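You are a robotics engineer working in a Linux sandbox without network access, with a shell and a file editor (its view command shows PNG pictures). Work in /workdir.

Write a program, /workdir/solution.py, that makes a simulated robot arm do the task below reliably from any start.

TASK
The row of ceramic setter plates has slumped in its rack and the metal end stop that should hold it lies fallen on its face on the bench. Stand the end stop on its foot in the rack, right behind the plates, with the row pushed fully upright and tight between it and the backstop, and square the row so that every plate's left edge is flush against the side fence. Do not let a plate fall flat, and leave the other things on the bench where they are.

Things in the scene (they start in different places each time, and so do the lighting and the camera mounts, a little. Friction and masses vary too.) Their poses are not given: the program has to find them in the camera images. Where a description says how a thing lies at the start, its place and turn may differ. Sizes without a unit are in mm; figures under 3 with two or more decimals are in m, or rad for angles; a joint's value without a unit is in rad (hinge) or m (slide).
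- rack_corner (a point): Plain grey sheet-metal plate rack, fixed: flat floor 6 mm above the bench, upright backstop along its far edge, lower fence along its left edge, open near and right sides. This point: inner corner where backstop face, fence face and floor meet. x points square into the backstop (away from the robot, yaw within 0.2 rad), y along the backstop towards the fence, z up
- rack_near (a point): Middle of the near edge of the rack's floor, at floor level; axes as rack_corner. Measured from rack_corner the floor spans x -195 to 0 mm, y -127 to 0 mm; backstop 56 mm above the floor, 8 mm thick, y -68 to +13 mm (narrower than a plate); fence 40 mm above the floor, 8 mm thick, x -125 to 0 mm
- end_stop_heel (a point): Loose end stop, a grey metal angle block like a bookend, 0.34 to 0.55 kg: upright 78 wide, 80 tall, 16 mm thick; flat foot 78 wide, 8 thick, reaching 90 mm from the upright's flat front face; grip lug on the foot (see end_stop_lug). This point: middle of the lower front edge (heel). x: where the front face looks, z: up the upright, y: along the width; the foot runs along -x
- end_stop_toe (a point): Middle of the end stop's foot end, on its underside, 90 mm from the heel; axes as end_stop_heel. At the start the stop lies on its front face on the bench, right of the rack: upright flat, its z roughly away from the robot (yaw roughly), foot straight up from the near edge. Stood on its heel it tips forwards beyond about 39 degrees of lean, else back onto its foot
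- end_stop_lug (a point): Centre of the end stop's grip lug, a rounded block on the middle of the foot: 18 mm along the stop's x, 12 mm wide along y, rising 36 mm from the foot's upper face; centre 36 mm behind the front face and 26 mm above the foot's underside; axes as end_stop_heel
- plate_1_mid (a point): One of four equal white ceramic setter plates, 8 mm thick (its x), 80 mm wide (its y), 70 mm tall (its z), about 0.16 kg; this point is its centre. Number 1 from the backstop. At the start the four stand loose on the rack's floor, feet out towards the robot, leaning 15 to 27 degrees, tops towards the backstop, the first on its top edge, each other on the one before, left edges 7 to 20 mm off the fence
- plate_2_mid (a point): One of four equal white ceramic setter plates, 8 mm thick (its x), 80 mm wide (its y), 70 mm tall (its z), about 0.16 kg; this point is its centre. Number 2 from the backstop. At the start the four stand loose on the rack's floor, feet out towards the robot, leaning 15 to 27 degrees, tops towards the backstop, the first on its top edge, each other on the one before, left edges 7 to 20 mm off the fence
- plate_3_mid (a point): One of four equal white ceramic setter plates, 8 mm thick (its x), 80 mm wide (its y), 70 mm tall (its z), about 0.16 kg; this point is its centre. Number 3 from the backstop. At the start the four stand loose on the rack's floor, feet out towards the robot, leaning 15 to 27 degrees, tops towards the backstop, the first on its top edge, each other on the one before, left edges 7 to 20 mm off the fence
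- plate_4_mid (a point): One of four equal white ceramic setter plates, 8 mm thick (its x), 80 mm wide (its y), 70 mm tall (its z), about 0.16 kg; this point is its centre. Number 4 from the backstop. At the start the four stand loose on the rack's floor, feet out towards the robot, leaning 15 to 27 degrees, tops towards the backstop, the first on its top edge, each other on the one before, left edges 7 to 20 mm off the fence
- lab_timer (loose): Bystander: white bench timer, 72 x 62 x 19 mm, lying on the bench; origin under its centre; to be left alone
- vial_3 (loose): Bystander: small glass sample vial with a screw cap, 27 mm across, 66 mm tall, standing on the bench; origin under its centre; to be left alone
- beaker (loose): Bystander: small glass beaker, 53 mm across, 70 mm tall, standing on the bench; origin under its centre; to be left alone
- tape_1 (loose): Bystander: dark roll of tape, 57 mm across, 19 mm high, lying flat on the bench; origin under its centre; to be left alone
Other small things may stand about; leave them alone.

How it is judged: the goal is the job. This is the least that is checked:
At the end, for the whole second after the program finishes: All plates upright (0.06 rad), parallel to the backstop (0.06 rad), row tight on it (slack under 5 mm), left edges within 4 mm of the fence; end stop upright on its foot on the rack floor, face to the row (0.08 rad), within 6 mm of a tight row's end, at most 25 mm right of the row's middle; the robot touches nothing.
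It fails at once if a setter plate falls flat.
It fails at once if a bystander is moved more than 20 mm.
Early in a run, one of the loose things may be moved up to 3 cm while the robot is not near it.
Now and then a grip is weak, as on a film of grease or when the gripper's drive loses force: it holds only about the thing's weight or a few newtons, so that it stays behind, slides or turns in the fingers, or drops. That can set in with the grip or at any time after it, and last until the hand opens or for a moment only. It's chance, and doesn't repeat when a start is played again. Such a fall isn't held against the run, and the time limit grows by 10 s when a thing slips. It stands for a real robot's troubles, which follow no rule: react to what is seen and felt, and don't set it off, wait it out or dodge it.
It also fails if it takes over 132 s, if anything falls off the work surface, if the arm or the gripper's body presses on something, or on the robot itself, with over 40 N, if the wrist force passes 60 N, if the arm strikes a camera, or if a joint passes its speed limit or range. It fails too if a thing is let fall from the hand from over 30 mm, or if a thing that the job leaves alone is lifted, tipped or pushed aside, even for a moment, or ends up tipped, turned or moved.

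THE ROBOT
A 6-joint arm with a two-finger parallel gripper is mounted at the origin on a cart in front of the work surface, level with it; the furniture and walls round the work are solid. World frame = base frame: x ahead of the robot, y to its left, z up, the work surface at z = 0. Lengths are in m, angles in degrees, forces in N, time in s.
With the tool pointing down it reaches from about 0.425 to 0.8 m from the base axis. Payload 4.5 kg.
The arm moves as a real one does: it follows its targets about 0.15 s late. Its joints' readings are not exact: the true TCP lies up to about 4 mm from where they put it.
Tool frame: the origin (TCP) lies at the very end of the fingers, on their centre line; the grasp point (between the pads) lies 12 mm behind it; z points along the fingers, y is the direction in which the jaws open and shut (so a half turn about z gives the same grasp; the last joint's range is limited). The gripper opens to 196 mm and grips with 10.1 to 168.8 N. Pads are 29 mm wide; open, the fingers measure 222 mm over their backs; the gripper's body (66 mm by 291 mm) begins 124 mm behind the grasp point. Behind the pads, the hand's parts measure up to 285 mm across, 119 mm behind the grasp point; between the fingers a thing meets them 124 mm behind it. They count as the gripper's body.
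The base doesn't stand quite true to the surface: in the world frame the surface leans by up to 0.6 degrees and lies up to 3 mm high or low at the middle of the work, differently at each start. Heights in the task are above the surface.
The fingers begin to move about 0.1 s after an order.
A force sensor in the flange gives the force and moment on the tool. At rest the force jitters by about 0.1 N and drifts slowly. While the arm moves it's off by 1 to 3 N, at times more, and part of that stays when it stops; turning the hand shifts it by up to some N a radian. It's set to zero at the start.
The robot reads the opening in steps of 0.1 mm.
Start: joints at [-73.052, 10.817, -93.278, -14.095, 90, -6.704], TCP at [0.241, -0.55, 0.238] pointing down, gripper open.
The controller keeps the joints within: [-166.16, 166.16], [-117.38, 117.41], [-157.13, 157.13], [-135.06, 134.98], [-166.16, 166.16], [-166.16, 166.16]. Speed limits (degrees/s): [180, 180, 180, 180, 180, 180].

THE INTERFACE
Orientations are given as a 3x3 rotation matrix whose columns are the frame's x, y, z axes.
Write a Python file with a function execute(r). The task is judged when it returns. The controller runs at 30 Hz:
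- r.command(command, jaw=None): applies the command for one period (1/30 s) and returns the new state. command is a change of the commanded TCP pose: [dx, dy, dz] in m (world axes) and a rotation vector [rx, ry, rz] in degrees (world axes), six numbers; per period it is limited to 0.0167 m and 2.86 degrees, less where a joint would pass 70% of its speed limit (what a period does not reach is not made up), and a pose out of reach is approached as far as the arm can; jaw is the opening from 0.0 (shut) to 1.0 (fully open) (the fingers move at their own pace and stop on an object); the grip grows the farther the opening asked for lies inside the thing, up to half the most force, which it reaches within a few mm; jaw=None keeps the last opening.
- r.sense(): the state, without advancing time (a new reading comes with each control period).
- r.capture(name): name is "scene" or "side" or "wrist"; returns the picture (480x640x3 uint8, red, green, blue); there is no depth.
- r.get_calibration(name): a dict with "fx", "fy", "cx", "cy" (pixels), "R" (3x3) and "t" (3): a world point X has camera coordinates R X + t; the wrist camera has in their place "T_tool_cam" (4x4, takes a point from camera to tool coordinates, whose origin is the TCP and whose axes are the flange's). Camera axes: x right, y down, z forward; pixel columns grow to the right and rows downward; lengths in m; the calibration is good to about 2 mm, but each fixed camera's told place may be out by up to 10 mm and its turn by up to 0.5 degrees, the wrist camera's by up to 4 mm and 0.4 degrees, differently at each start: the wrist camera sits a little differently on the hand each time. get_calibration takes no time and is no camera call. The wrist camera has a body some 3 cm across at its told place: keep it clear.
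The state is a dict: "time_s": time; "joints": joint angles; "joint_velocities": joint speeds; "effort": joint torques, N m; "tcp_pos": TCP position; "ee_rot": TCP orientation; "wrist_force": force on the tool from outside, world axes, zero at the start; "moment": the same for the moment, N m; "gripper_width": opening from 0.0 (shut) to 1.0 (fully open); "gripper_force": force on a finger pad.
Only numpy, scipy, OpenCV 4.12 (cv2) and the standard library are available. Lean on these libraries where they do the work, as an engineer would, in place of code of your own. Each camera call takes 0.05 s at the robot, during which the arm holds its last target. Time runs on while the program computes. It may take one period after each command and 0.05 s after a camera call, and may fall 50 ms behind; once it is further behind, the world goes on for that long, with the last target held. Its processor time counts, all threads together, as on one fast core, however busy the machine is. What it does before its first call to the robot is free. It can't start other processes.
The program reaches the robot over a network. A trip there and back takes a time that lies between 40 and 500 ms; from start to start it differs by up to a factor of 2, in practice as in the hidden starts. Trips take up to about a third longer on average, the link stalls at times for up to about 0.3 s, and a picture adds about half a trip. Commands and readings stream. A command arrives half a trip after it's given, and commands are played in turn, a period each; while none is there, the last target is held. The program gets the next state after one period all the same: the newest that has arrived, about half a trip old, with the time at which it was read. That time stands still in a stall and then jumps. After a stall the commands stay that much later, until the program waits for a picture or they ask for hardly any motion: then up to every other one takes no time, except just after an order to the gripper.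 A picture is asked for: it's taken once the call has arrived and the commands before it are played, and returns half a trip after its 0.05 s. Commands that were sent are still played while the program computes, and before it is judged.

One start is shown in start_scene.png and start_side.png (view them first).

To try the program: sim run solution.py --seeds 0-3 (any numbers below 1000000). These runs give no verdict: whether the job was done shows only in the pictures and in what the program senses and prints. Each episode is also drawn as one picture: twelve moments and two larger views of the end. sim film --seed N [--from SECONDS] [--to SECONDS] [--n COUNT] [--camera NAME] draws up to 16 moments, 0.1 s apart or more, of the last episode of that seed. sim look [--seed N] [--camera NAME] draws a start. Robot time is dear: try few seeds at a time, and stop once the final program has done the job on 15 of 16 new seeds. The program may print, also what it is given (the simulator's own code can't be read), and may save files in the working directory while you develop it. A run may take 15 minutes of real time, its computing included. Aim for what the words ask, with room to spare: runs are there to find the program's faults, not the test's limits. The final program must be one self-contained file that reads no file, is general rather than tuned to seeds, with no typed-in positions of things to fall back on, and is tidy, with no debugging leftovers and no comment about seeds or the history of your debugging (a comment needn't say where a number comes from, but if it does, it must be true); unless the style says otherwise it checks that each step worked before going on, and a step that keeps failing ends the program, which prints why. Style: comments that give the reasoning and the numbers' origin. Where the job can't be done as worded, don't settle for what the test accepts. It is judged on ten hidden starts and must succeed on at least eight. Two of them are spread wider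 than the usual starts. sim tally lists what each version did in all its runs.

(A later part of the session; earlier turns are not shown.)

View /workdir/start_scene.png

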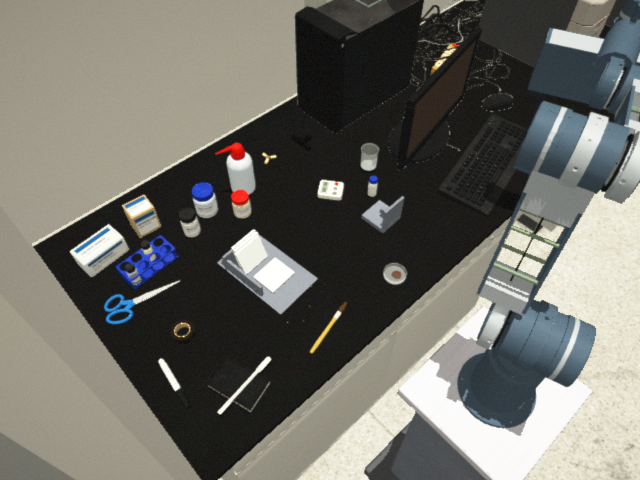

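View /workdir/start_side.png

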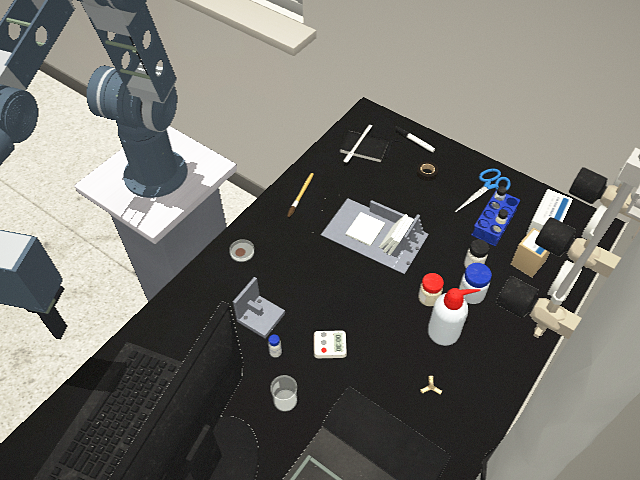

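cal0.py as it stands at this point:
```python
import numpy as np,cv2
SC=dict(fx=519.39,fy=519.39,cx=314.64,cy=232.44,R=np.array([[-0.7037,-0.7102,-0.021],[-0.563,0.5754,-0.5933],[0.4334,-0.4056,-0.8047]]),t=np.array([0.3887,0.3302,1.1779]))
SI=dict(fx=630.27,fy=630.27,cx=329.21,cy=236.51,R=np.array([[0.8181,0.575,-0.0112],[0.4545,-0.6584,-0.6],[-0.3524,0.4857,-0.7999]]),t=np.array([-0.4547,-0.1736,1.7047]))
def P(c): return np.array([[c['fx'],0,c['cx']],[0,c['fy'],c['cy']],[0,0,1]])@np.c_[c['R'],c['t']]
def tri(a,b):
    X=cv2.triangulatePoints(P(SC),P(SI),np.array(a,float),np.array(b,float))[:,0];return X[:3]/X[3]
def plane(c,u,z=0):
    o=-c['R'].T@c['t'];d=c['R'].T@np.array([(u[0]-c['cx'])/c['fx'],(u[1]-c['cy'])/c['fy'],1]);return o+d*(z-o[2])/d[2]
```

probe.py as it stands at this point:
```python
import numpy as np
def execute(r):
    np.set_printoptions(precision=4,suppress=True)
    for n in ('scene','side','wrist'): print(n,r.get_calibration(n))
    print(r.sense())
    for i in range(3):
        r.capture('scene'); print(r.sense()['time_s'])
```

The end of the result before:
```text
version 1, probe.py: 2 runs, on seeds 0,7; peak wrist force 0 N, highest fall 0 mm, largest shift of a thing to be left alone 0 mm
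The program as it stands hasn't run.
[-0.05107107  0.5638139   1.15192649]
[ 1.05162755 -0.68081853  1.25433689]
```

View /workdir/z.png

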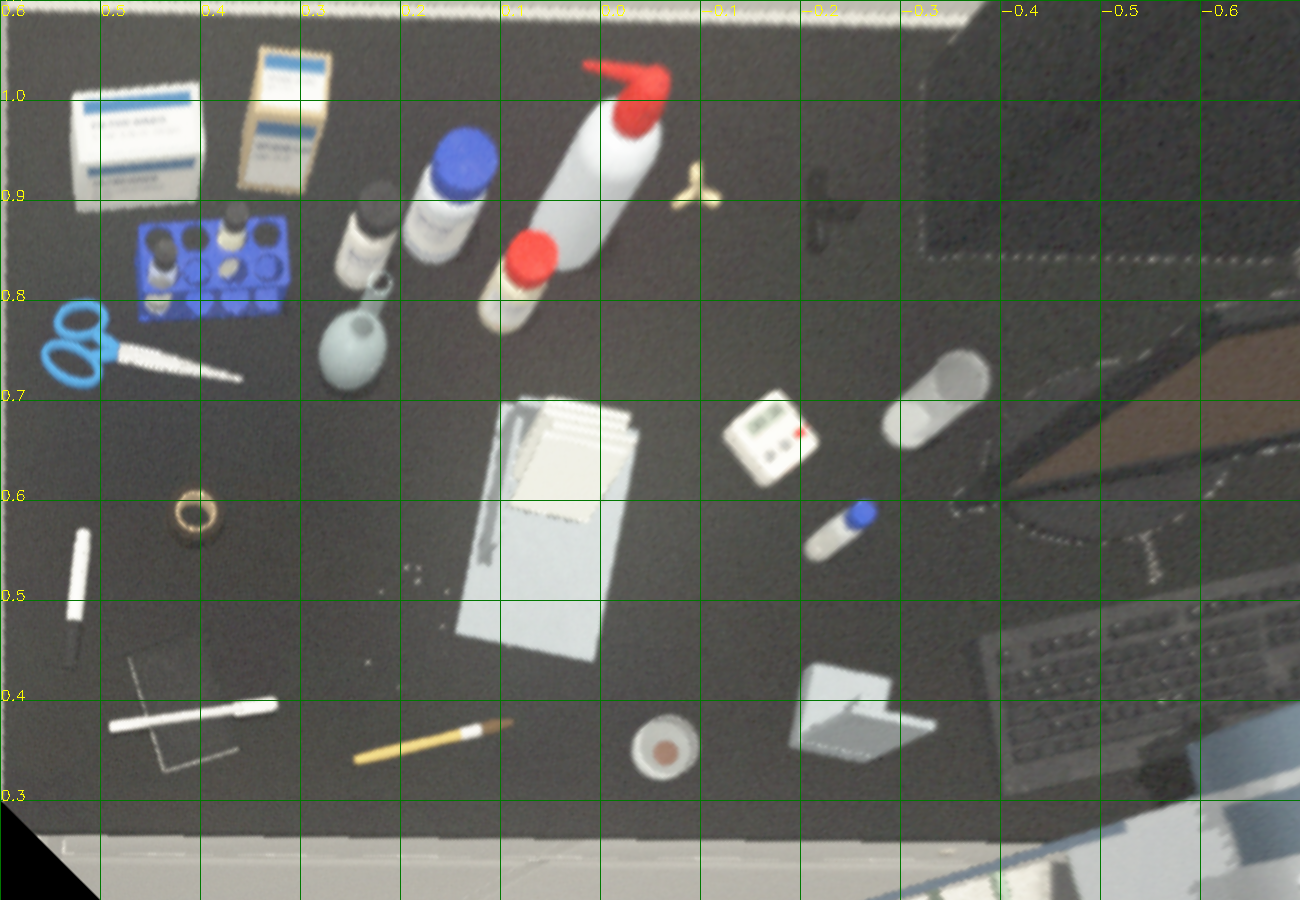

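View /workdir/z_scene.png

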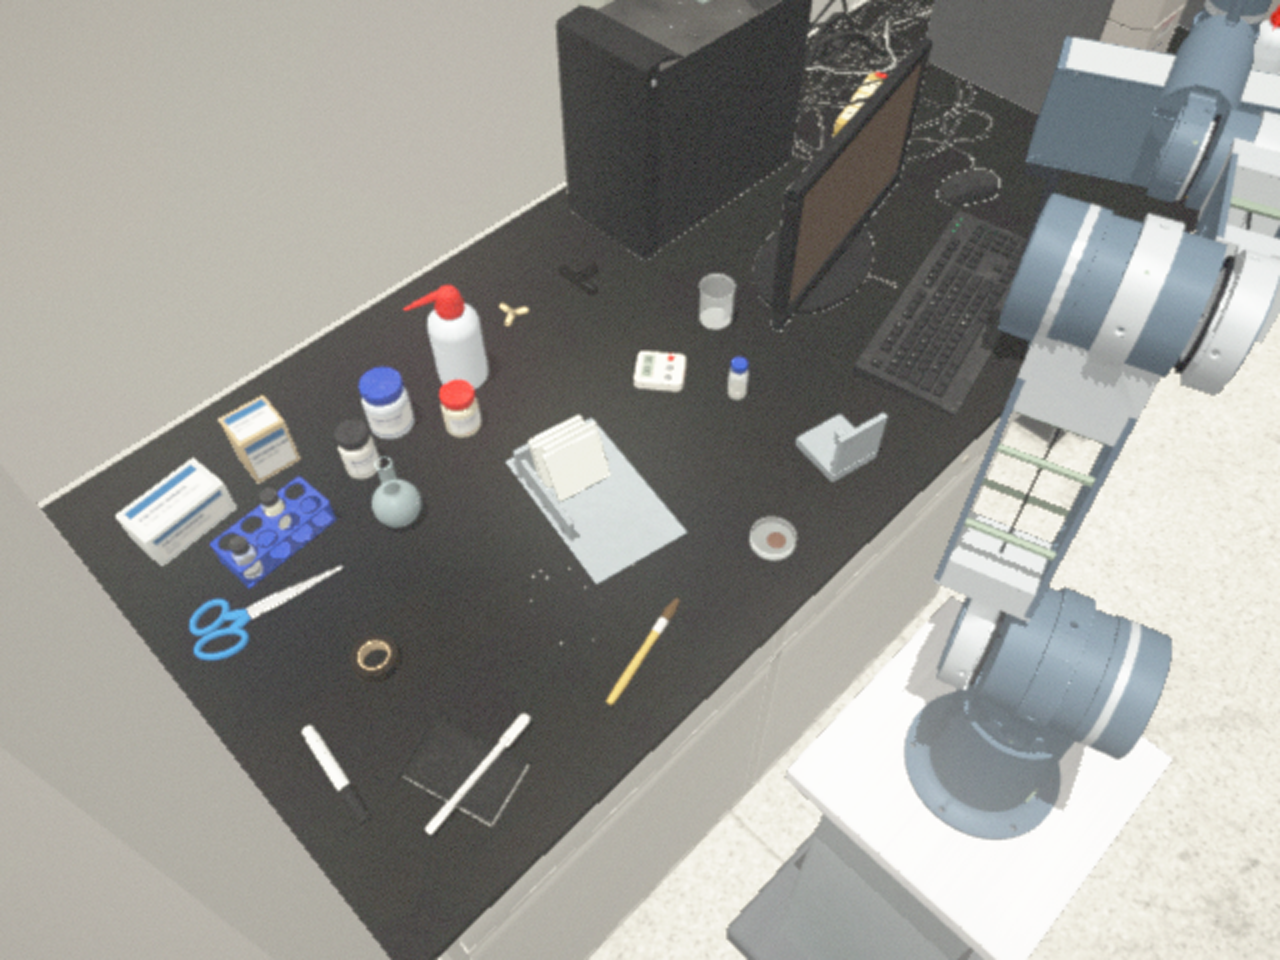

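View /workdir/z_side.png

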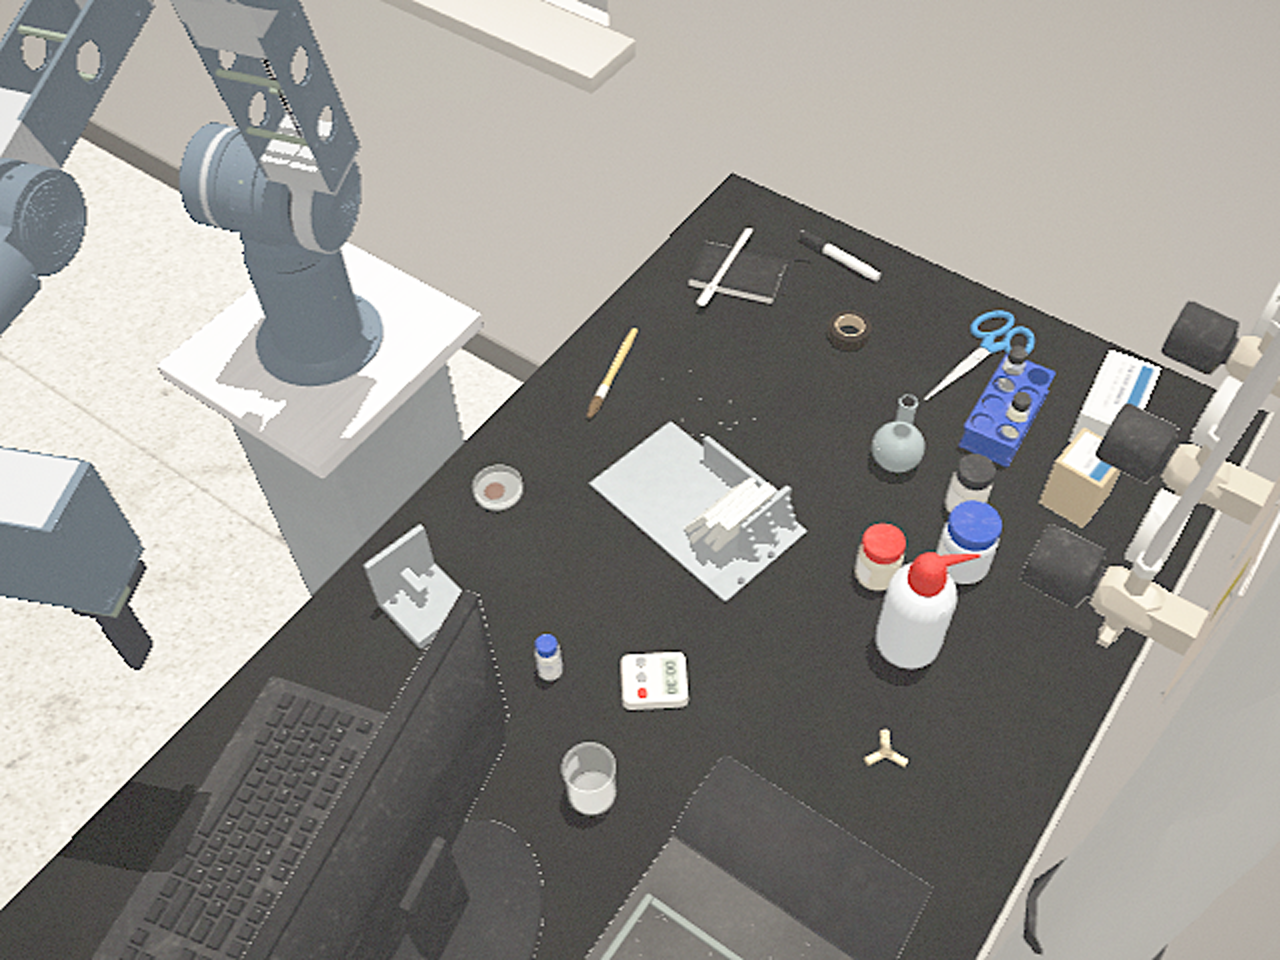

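```bash
cd /workdir; python3 -c "
from cal0 import *
print('mon top',tri((395,97),(235,298)),'mon bot',tri((390,160),(252,358)))
print('bottle top',tri((225,146),(463,281)),'pc',tri((327,38),(325,450)))
print('flask',tri((192,231),(453,200)))
"
mkdir -p data; cat > probe.py <<'E'
import numpy as np,pickle,time
from scipy.spatial.transform import Rotation as Ro
def tool(yaw,pitch=0):
    # tool x along world yaw direction, z down; pitch>0 leans fingers toward +x
    return Ro.from_euler('z',yaw,degrees=True).as_matrix()@Ro.from_euler('y',-pitch,degrees=True).as_matrix()@np.diag([1.,-1,-1])
def execute(r):
    D=dict(cal={n:r.get_calibration(n) for n in ('scene','side','wrist')},log=[],pics=[])
    s=r.sense();P=[np.array(s['tcp_pos']),np.array(s['ee_rot'])]
    def move(p,R,jaw=None,v=.25,w=60):
        p=np.array(p,float);rv=Ro.from_matrix(R@P[1].T).as_rotvec(degrees=True);dp=p-P[0]
        n=int(30*max(.5,1.5*np.linalg.norm(dp)/v,1.5*np.linalg.norm(rv)/w))
        u=np.linspace(0,1,n+1);u=3*u*u-2*u**3
        for a,b in zip(u,u[1:]):
            s=r.command(np.r_[dp,rv]*(b-a),jaw);D['log'].append((P[0]+dp*b,s))
        P[:]=p,R
    def wait(n,jaw=None):
        for i in range(n): D['log'].append((P[0],r.command(np.zeros(6),jaw)))
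    def pic(n='wrist'):
        wait(9);im=r.capture(n);s=r.sense();wait(3);D['pics'].append((n,im,s,r.sense()));print(n,s['time_s'],np.round(s['joints'],1),np.round(1e3*(s['tcp_pos']-P[0]),2),np.round(s['wrist_force'],2))
    pic('scene');pic('side')
    move([.36,-.25,.22],tool(-20));pic()
    move([.33,-.2,.13],tool(0));pic()
    move([.45,-.15,.16],tool(0,-25));pic()
    move([.45,.05,.16],tool(0));pic()
    move([.48,.05,.12],tool(0,20));pic()
    move([.52,-.03,.13],tool(70,15));pic()
    move([.5,.05,.14],tool(0,45));pic();pic('scene');pic('side')
    wait(60,0.);pic()
    move([.5,.05,.14],tool(0,0),.2);pic();pic('side');pic('scene')
    move([.45,.05,.16],tool(0,-45),.5);pic();pic('side')
    move([.4,-.1,.16],tool(0,25),.5);pic();pic('side')
    pickle.dump(D,open('data/probe_%d.pkl'%(D['cal']['scene']['fx']*100),'wb'))
E
sim run probe.py --seeds 7; ls data
```

```text
mon top [ 0.56857463 -0.30650673  0.29571533] mon bot [ 0.57091441 -0.31051574  0.06586209]
bottle top [0.86097559 0.03676482 0.16973412] pc [ 0.86825714 -0.41443662  0.27625239]
flask [0.72828247 0.25663094 0.1218289 ]
seed 7: ran (33.54 s)
  peaks (forces smoothed over 0.04 s; joint_speed as a share of its limit): {'wrist_N': 3.29, 'joint_speed': 0.68}
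  printed:
    scene 0.65 [-73.1  10.8 -93.3 -14.1  90.   -6.7] [0. 0. 0.] [-0.12 -0.08  0.01]
    side 1.5583 [-73.1  10.8 -93.3 -14.1  90.   -6.7] [ 0.  0. -0.] [0.06 0.23 0.01]
    wrist 4.3333 [ -44.   -13.8 -120.6  -16.8   90.   -24. ] [ 0.07 -0.59  0.8 ] [-2.17  0.78 -0.05]
    wrist 5.9 [ -41.8  -15.7 -140.2  -34.7   90.1  -41.8] [ 0.3  -0.55  1.15] [-2.74  1.29  0.54]
    wrist 7.575 [-21.1  14.7 -91.8   6.9  81.3 -19.3] [-0.02 -0.36  0.63] [-2.36  1.61  0.03]
    wrist 9.6833 [  -2.6   -6.9 -127.4  -30.6   90.    -2.6] [ 0.16 -0.61  0.75] [-2.87  1.06  0.35]
    wrist 11.125 [  -3.     3.2 -149.2  -79.7   90.9   -2.9] [-3.21 -0.2   6.35] [-3.47  2.09  0.05]
    wrist 13.8583 [ -18.8    4.4 -123.8  -38.5  102.3  -88.8] [-3.5  -0.27  5.7 ] [-6.09 -0.8  -0.31]
    wrist 16.6 [  -4.9   29.  -157.1 -135.    93.9   -4.1] [28.06 -3.1  37.07] [-4.2   1.27 -1.16]
    scene 17.5417 [  -4.9   29.  -157.1 -135.    93.9   -4.1] [28.07 -2.95 37.29] [-4.02  0.86 -1.12]
    side 18.475 [  -4.9   29.  -157.1 -135.    93.9   -4.1] [28.07 -2.95 37.29] [-4.14  0.86 -1.38]
    wrist 21.3417 [  -4.9   29.  -157.1 -135.    93.9   -4.1] [28.07 -2.95 37.29] [-4.51  1.05 -1.09]
    wrist 23.4083 [  -3.     3.7 -114.4  -28.8   90.9   -3.3] [29.17 -3.03 35.96] [-3.21  1.46 -0.46]
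    side 24.2667 [  -3.     3.8 -114.4  -28.7   90.9   -3.3] [29.37 -3.04 35.96] [-3.36  1.55 -0.65]
    scene 25.225 [  -3.     3.8 -114.4  -28.7   90.9   -3.3] [29.37 -3.04 35.96] [-3.18  1.7  -0.49]
    wrist 27.2667 [ -2.3  37.7 -48.7  48.   89.2  -1.9] [29.41 -3.04 36.1 ] [-0.61  1.35 -0.78]
    side 28.1583 [ -2.3  37.7 -48.7  48.   89.2  -1.9] [29.38 -3.04 35.96] [-0.91  1.71 -0.47]
    wrist 30.8 [ -33.2  -20.4 -154.1  -65.2  104.4  -31. ] [29.46 -3.03 36.17] [-4.19  2.12 -0.34]
    side 31.7417 [ -33.3  -20.4 -154.1  -65.2  104.4  -31. ] [29.37 -3.05 35.96] [-4.05  2.33 -0.5 ]
seed 7 drawn, picture: /workdir/pics/film_3_7.png
1 run
probe_51939.pkl
```

```bash
cd /workdir; cat > kin.py <<'E'
import pickle,numpy as np,cv2
from scipy.spatial.transform import Rotation as Ro
np.set_printoptions(precision=4,suppress=True,linewidth=150)
D=pickle.load(open('data/probe_51939.pkl','rb'))
S=[s for _,s in D['log']][::3]
q=np.radians([s['joints'] for s in S]);p=np.array([s['tcp_pos'] for s in S]);R=np.array([s['ee_rot'] for s in S])
import itertools
ax=[np.eye(3)[i]*s for i in range(3) for s in (1,-1)]
best=[]
for a5,a6 in itertools.product(ax,ax):
  A=[np.array([0,0,1.]),np.array([0,1.,0]),np.array([0,-1.,0]),np.array([0,1.,0]),a5,a6]
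  Rs=[];M=Ro.identity(len(q))
  for j in range(6): M=M*Ro.from_rotvec(q[:,j:j+1]*A[j]);Rs.append(M.as_matrix())
  E=M.inv()*Ro.from_matrix(R);m=E.mean();best.append(((E*m.inv()).magnitude().max(),A,m.as_matrix(),Rs))
e,A,m,Rs=min(best,key=lambda b:b[0]);print(e,A,m)
cols=[np.tile(np.eye(3)[:,2:],(len(q),1,1)),Rs[0][:,:,:2],Rs[1][:,:,[0,2]],Rs[2][:,:,[0,2]],Rs[3][:,:,[0,2]],Rs[4],Rs[5]]
J=np.concatenate(cols,2).reshape(-1,15);x=np.linalg.lstsq(J,p.ravel(),rcond=1e-6)[0];print(x,abs(J@x-p.ravel()).max())
W=[im for n,im,_,_ in D['pics'] if n=='wrist']
cv2.imwrite('z.png',np.vstack([np.hstack(W[i*3:i*3+3]) for i in range(3)])[...,::-1])
W=[im for n,im,_,_ in D['pics'] if n!='wrist'][2:]
cv2.imwrite('z1.png',np.vstack([np.hstack(W[i*3:i*3+3]) for i in range(2)])[...,::-1])
print([(s['time_s'],round(s['gripper_width'],3)) for _,s in D['log'] if 18.4<s['time_s']<21][::3])
print(D['cal'])
E
python3 kin.py
```

View /workdir/z.png

View /workdir/z1.png

View /workdir/pics/film_3_7.png

```text
1.118518704302234e-15 [array([0., 0., 1.]), array([0., 1., 0.]), array([ 0., -1.,  0.]), array([0., 1., 0.]), array([0., 0., 1.]), array([-0., -1., -0.])] [[-0. -1. -0.]
 [ 0.  0. -1.]
 [ 1. -0.  0.]]
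[ 0.2644  0.      0.0701 -0.      0.3739 -0.      0.3106 -0.      0.1122  0.     -0.1588  0.1122 -0.     -0.1588  0.    ] 1.5543122344752192e-15
[(18.5083, 1.0), (18.5833, 1.0), (18.6917, 1.0), (18.7917, 1.0), (18.8667, 1.0), (18.9917, 1.0), (19.1, 0.976), (19.2, 0.878), (19.2917, 0.776), (19.4, 0.654), (19.5167, 0.522), (19.6167, 0.409), (19.7167, 0.296), (19.8083, 0.193), (19.9083, 0.08), (20.0167, 0.009), (20.1167, 0.002), (20.2083, 0.002), (20.3167, 0.002), (20.4167, 0.002), (20.5083, 0.002), (20.6083, 0.002), (20.7, 0.002), (20.7917, 0.002)]
{'scene': {'fx': 519.3919381819345, 'fy': 519.3919381819345, 'cx': 314.6387333387346, 'cy': 232.4404615222062, 'R': array([[-0.6734, -0.739 , -0.0171],
       [-0.5721,  0.5357, -0.6211],
       [ 0.4682, -0.4085, -0.7835]]), 't': array([0.3932, 0.3634, 1.1628])}, 'side': {'fx': 630.2669562283688, 'fy': 630.2669562283688, 'cx': 329.2092924127697, 'cy': 236.5067583771391, 'R': array([[ 0.8077,  0.5893,  0.0213],
       [ 0.4786, -0.6341, -0.6073],
       [-0.3444,  0.5007, -0.7942]]), 't': array([-0.4587, -0.1859,  1.7042])}, 'wrist': {'fx': 398.46373778122455, 'fy': 398.46373778122455, 'cx': 318.33778837273366, 'cy': 238.5859391816263, 'T_tool_cam': array([[ 0.0017, -0.9762, -0.2167,  0.0769],
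       [ 1.    ,  0.0017, -0.0001, -0.0127],
       [ 0.0004, -0.2167,  0.9762, -0.2455],
       [ 0.    ,  0.    ,  0.    ,  1.    ]])}}
```

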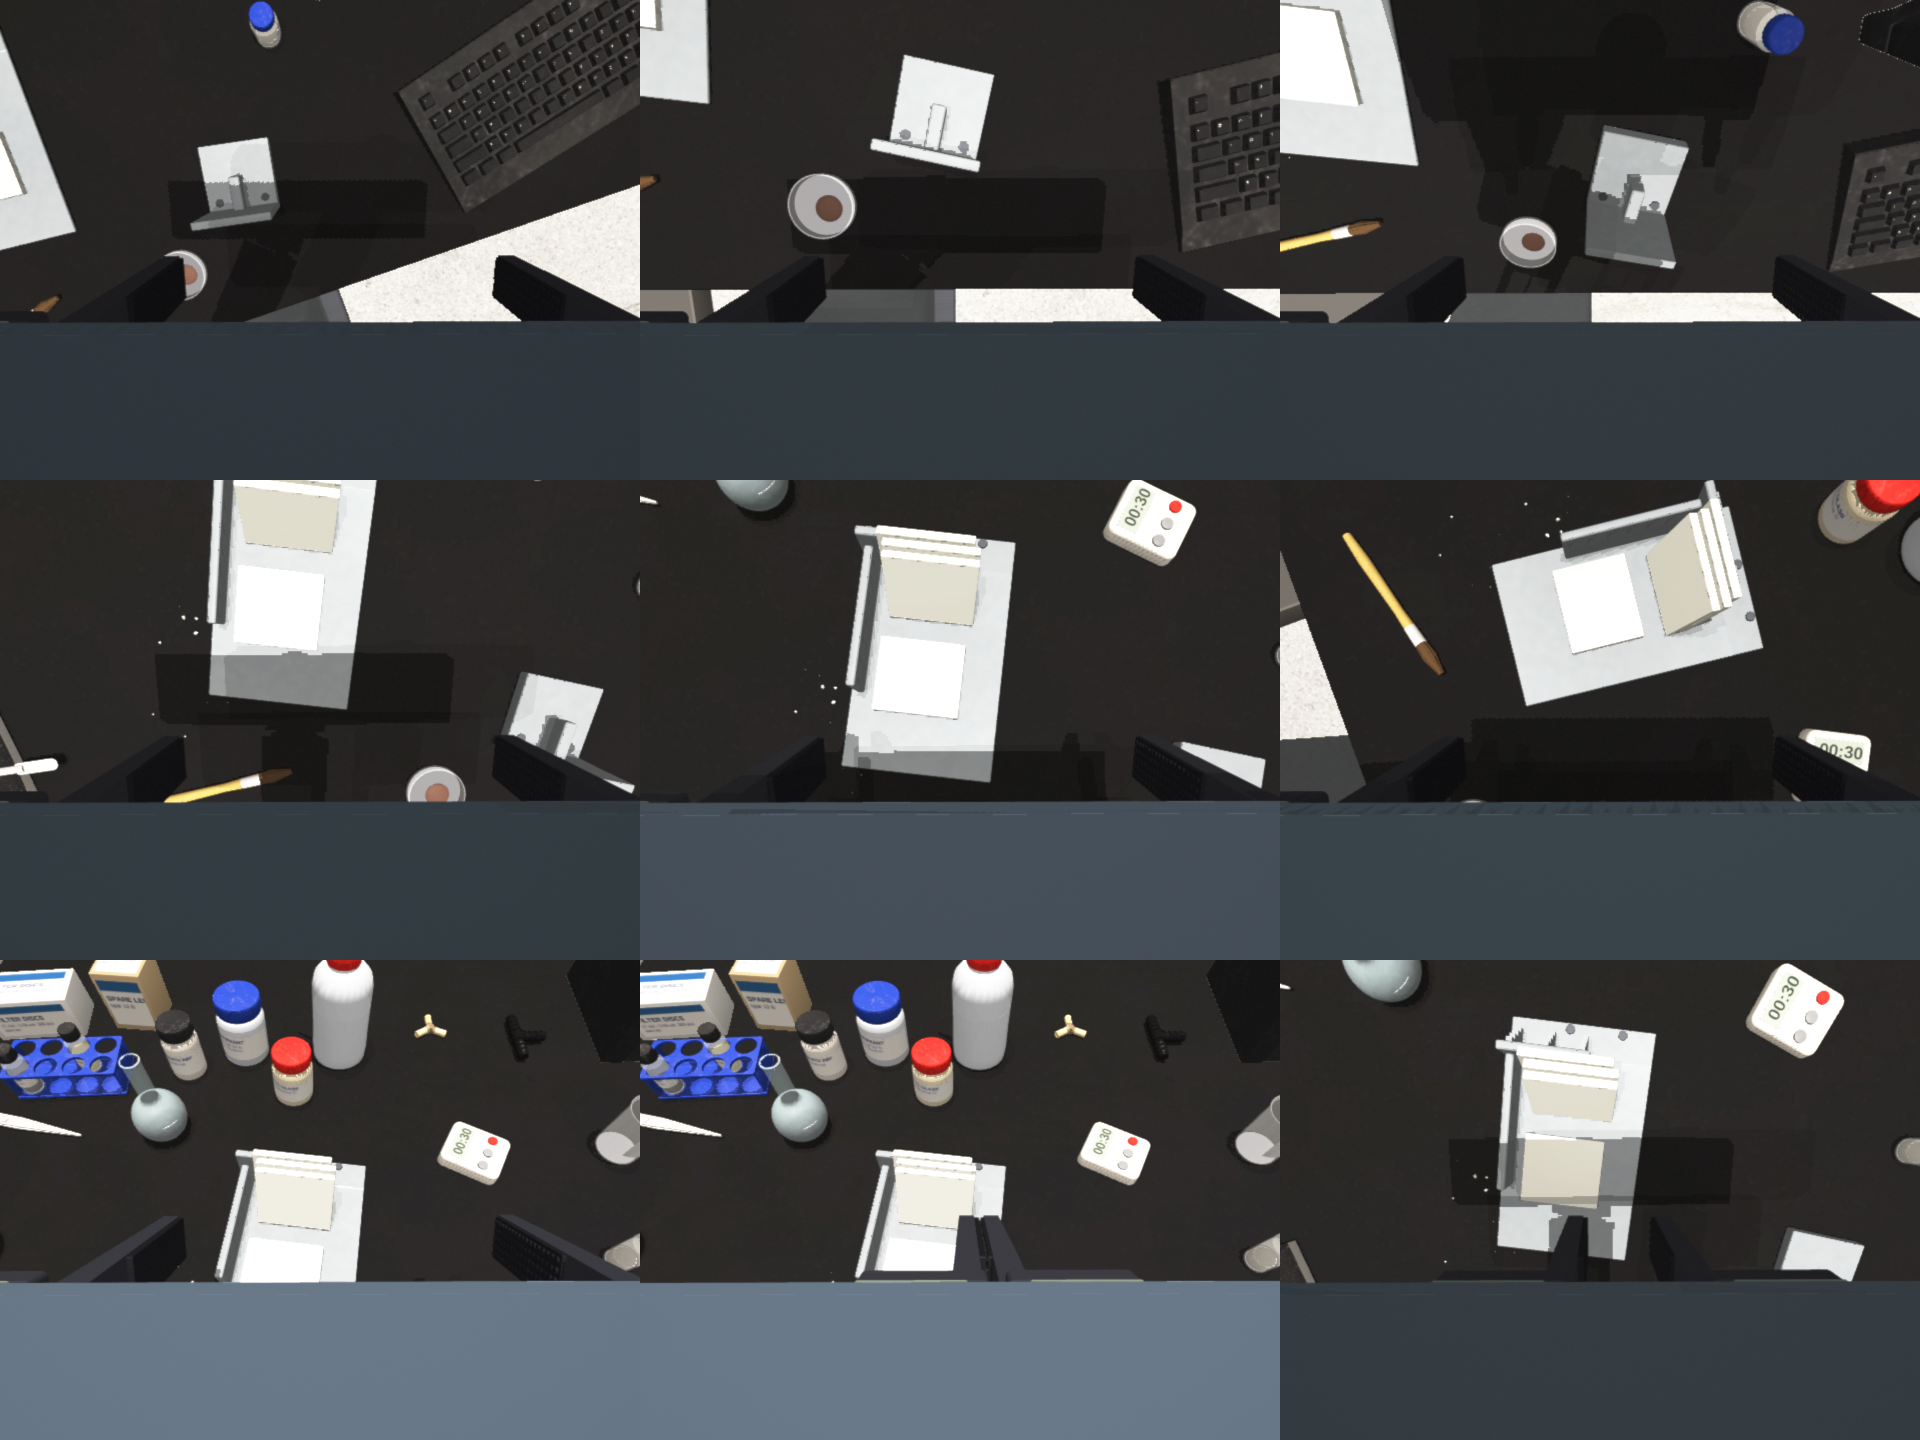

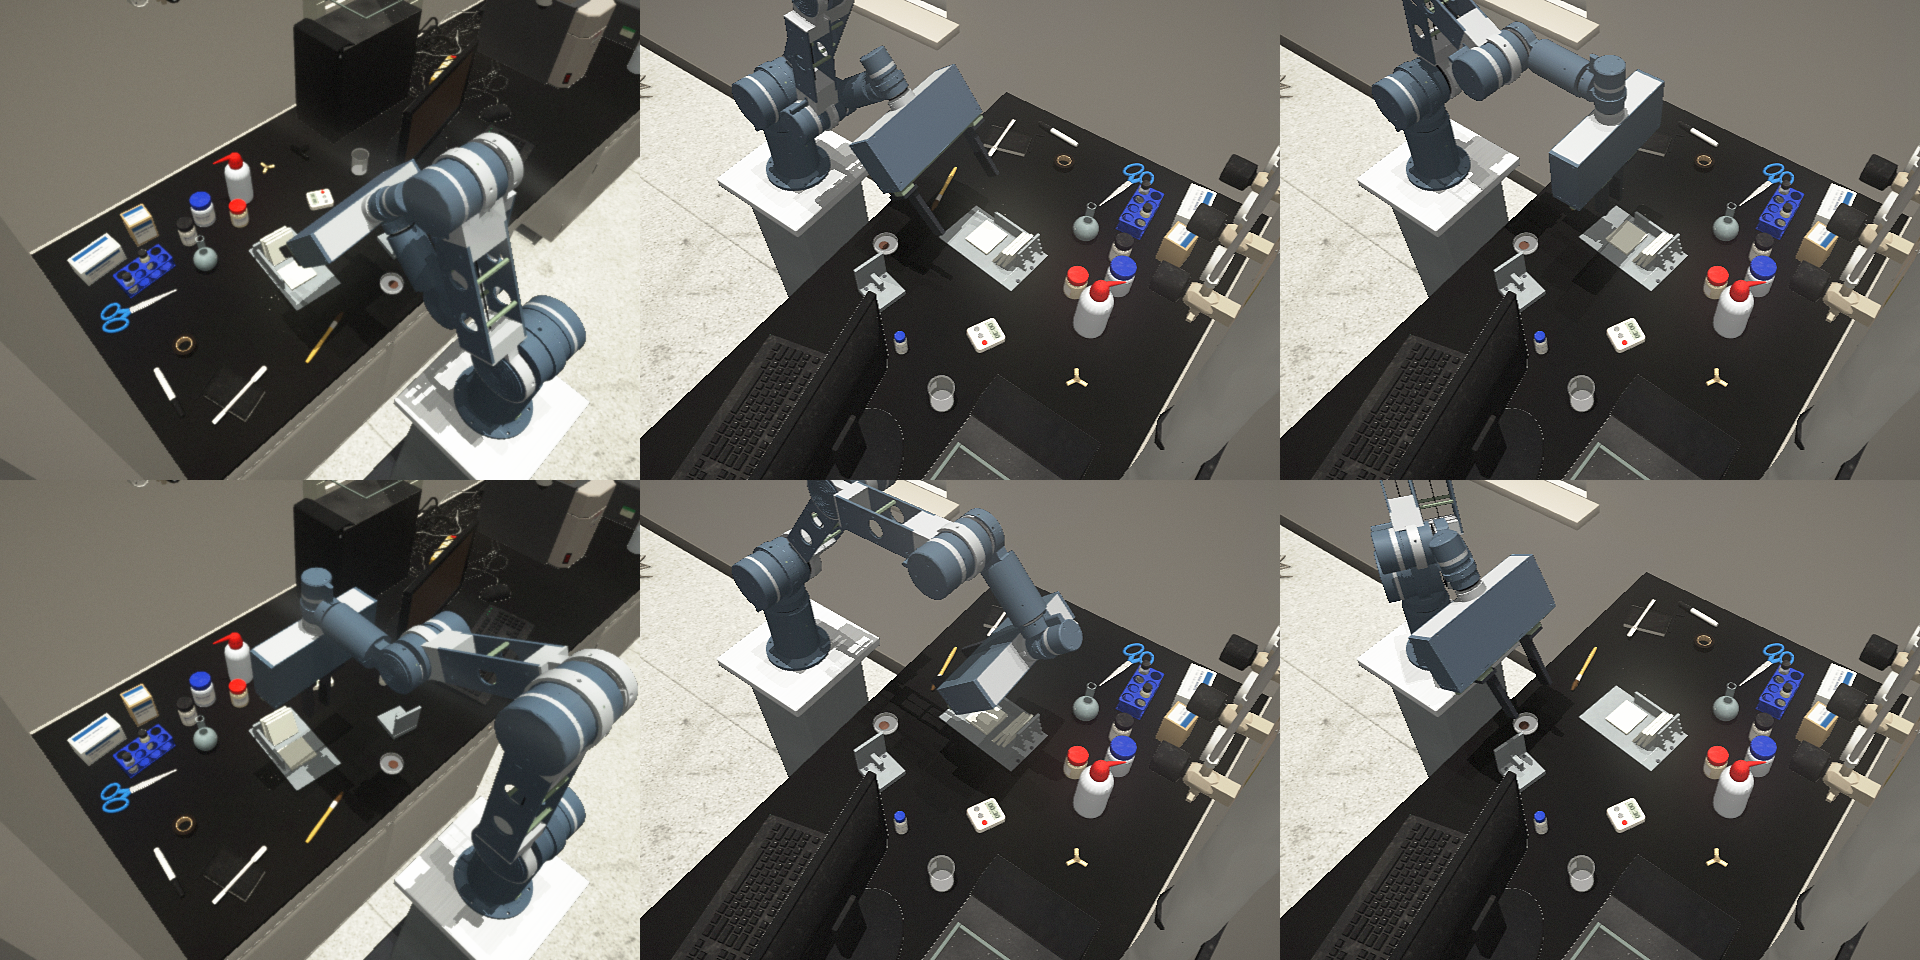

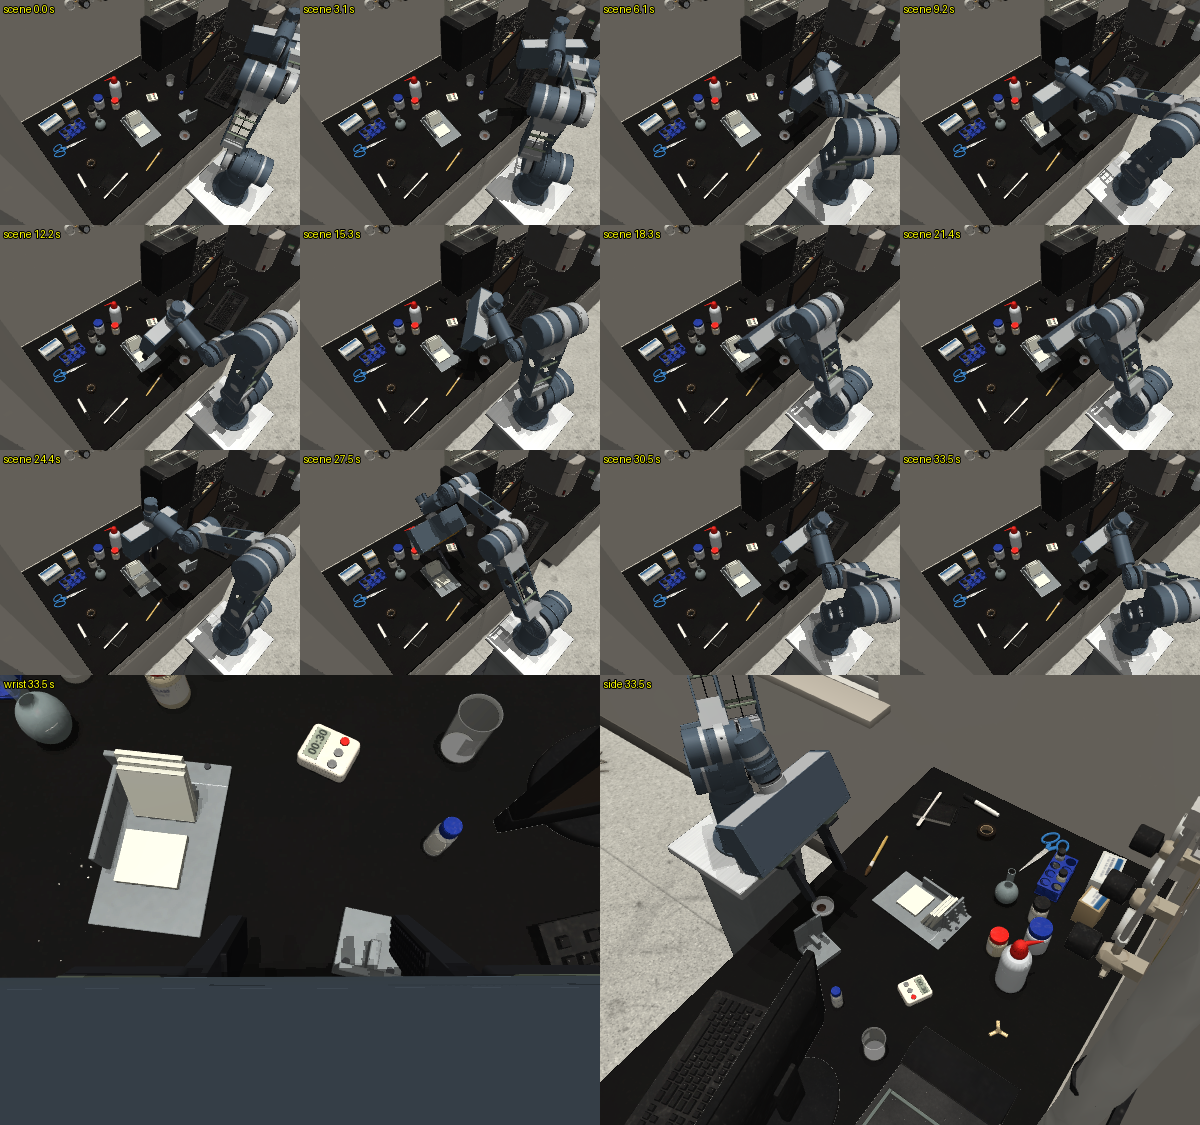

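```bash
cd /workdir; python3 -c "
import pickle,numpy as np,cv2
D=pickle.load(open('data/probe_51939.pkl','rb'))
W=[im for n,im,_,_ in D['pics'] if n=='wrist'];F=[im for n,im,_,_ in D['pics'] if n!='wrist']
g=lambda im:(255*(im/255)**.55).astype(np.uint8)
def c(im,x,y,w): return cv2.resize(im[y:y+w*3//4,x:x+w],(720,540),interpolation=cv2.INTER_CUBIC)
a=[c(g(W[7]),280,235,120),c(g(W[8]),270,235,140),c(W[8],190,40,220),c(W[5],200,0,320),c(g(F[3]),220,130,170),c(W[1],210,45,180)]
cv2.imwrite('z.png',np.vstack([np.hstack(a[i*2:i*2+2]) for i in range(3)])[...,::-1])
"; sed -i 's/precision=4/precision=6/' kin.py; python3 kin.py | sed -n 4,5p | cut -c1-300;  python3 -c "
import pickle,numpy as np,cv2
D=pickle.load(open('/workdir/data/probe_51939.pkl','rb'))
W=[im for n,im,_,_ in D['pics'] if n=='wrist'];F=[im for n,im,_,_ in D['pics'] if n!='wrist']
g=lambda im:(255*(im/255)**.55).astype(np.uint8)
def c(im,x,y,w): return cv2.resize(im[y:y+w*3//4,x:x+w],(720,540),interpolation=cv2.INTER_CUBIC)
a=[c(g(W[7]),280,235,120),c(g(W[8]),270,235,140),c(W[8],190,40,220),c(W[5],200,0,320),c(g(F[3]),220,130,170),c(W[1],210,45,180)]
cv2.imwrite('/workdir/z.png',np.vstack([np.hstack(a[i*2:i*2+2]) for i in range(3)])[...,::-1])
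for p,s in D['log'][60:100:2]: print(s['time_s'],np.round(1e3*(s['tcp_pos']-p),2),np.round(s['wrist_force'],2),np.round(s['moment'],3))
"
```

View /workdir/z.png

```text
[ 0.26441  0.       0.07006 -0.       0.37394 -0.       0.31058 -0.       0.11224  0.      -0.15879  0.11224 -0.      -0.15879  0.     ] 1.5543122344752192e-15
[(18.5083, 1.0), (18.5833, 1.0), (18.6917, 1.0), (18.7917, 1.0), (18.8667, 1.0), (18.9917, 1.0), (19.1, 0.976), (19.2, 0.878), (19.2917, 0.776), (19.4, 0.654), (19.5167, 0.522), (19.6167, 0.409), (19.7167, 0.296), (19.8083, 0.193), (19.9083, 0.08), (20.0167, 0.009), (20.1167, 0.002), (20.2083, 0.002
2.8667 [ -44.25 -112.01    7.46] [ 0.21  0.44 -0.93] [-0.023  0.032 -0.011]
2.925 [ -44.67 -113.11    7.54] [-2.75 -0.08  0.11] [-0.017  0.028 -0.003]
2.9917 [ -43.92 -111.28    7.45] [-1.32 -0.93  1.07] [-0.004  0.022  0.002]
3.0833 [ -40.44 -102.58    6.94] [ 0.66  0.49 -1.86] [0.019 0.011 0.013]
3.1667 [-37.55 -95.28   6.5 ] [ 1.81  3.36 -0.21] [ 0.386 -0.137  0.045]
3.2333 [-36.91 -93.58   6.4 ] [-1.31 -1.24 -0.31] [-0.077  0.068 -0.007]
3.2583 [-38.56 -97.75   6.66] [-1.02 -2.72 -0.18] [-0.079  0.063 -0.003]
3.325 [-36.16 -91.81   6.3 ] [-1.77  0.28  0.18] [-0.009  0.041  0.009]
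3.3917 [-32.88 -83.76   5.86] [-2.98  0.83  0.56] [0.039 0.032 0.017]
3.4667 [-28.25 -72.5    5.3 ] [-2.04  0.52  0.08] [ 0.062  0.016 -0.002]
3.55 [-22.57 -58.65   4.61] [-1.34  3.56 -0.21] [ 0.149 -0.013  0.036]
3.6167 [-18.19 -47.6    3.97] [-2.23  1.86 -0.46] [0.079 0.018 0.032]
3.6917 [-13.52 -35.78   3.26] [-0.93  0.61  0.36] [0.079 0.015 0.025]
3.7583 [ -9.78 -26.31   2.68] [-2.4   1.39  0.67] [0.102 0.005 0.029]
3.8333 [ -6.23 -17.14   2.07] [-2.06  1.58  0.14] [0.132 0.019 0.022]
3.9 [ -3.71 -10.59   1.6 ] [-2.75  1.34  1.15] [0.137 0.01  0.031]
4.4 [ 0.07 -0.56  0.79] [-2.06  0.58 -0.14] [0.028 0.046 0.022]
4.4833 [ 0.31 -0.94  1.5 ] [-2.05  0.81 -0.1 ] [0.029 0.049 0.025]
4.55 [ 2.08 -3.86  6.8 ] [-2.05  0.87  0.07] [0.018 0.042 0.023]
4.5667 [ 5.21 -9.08 16.19] [-1.9   0.71  0.32] [0.023 0.044 0.017]
```

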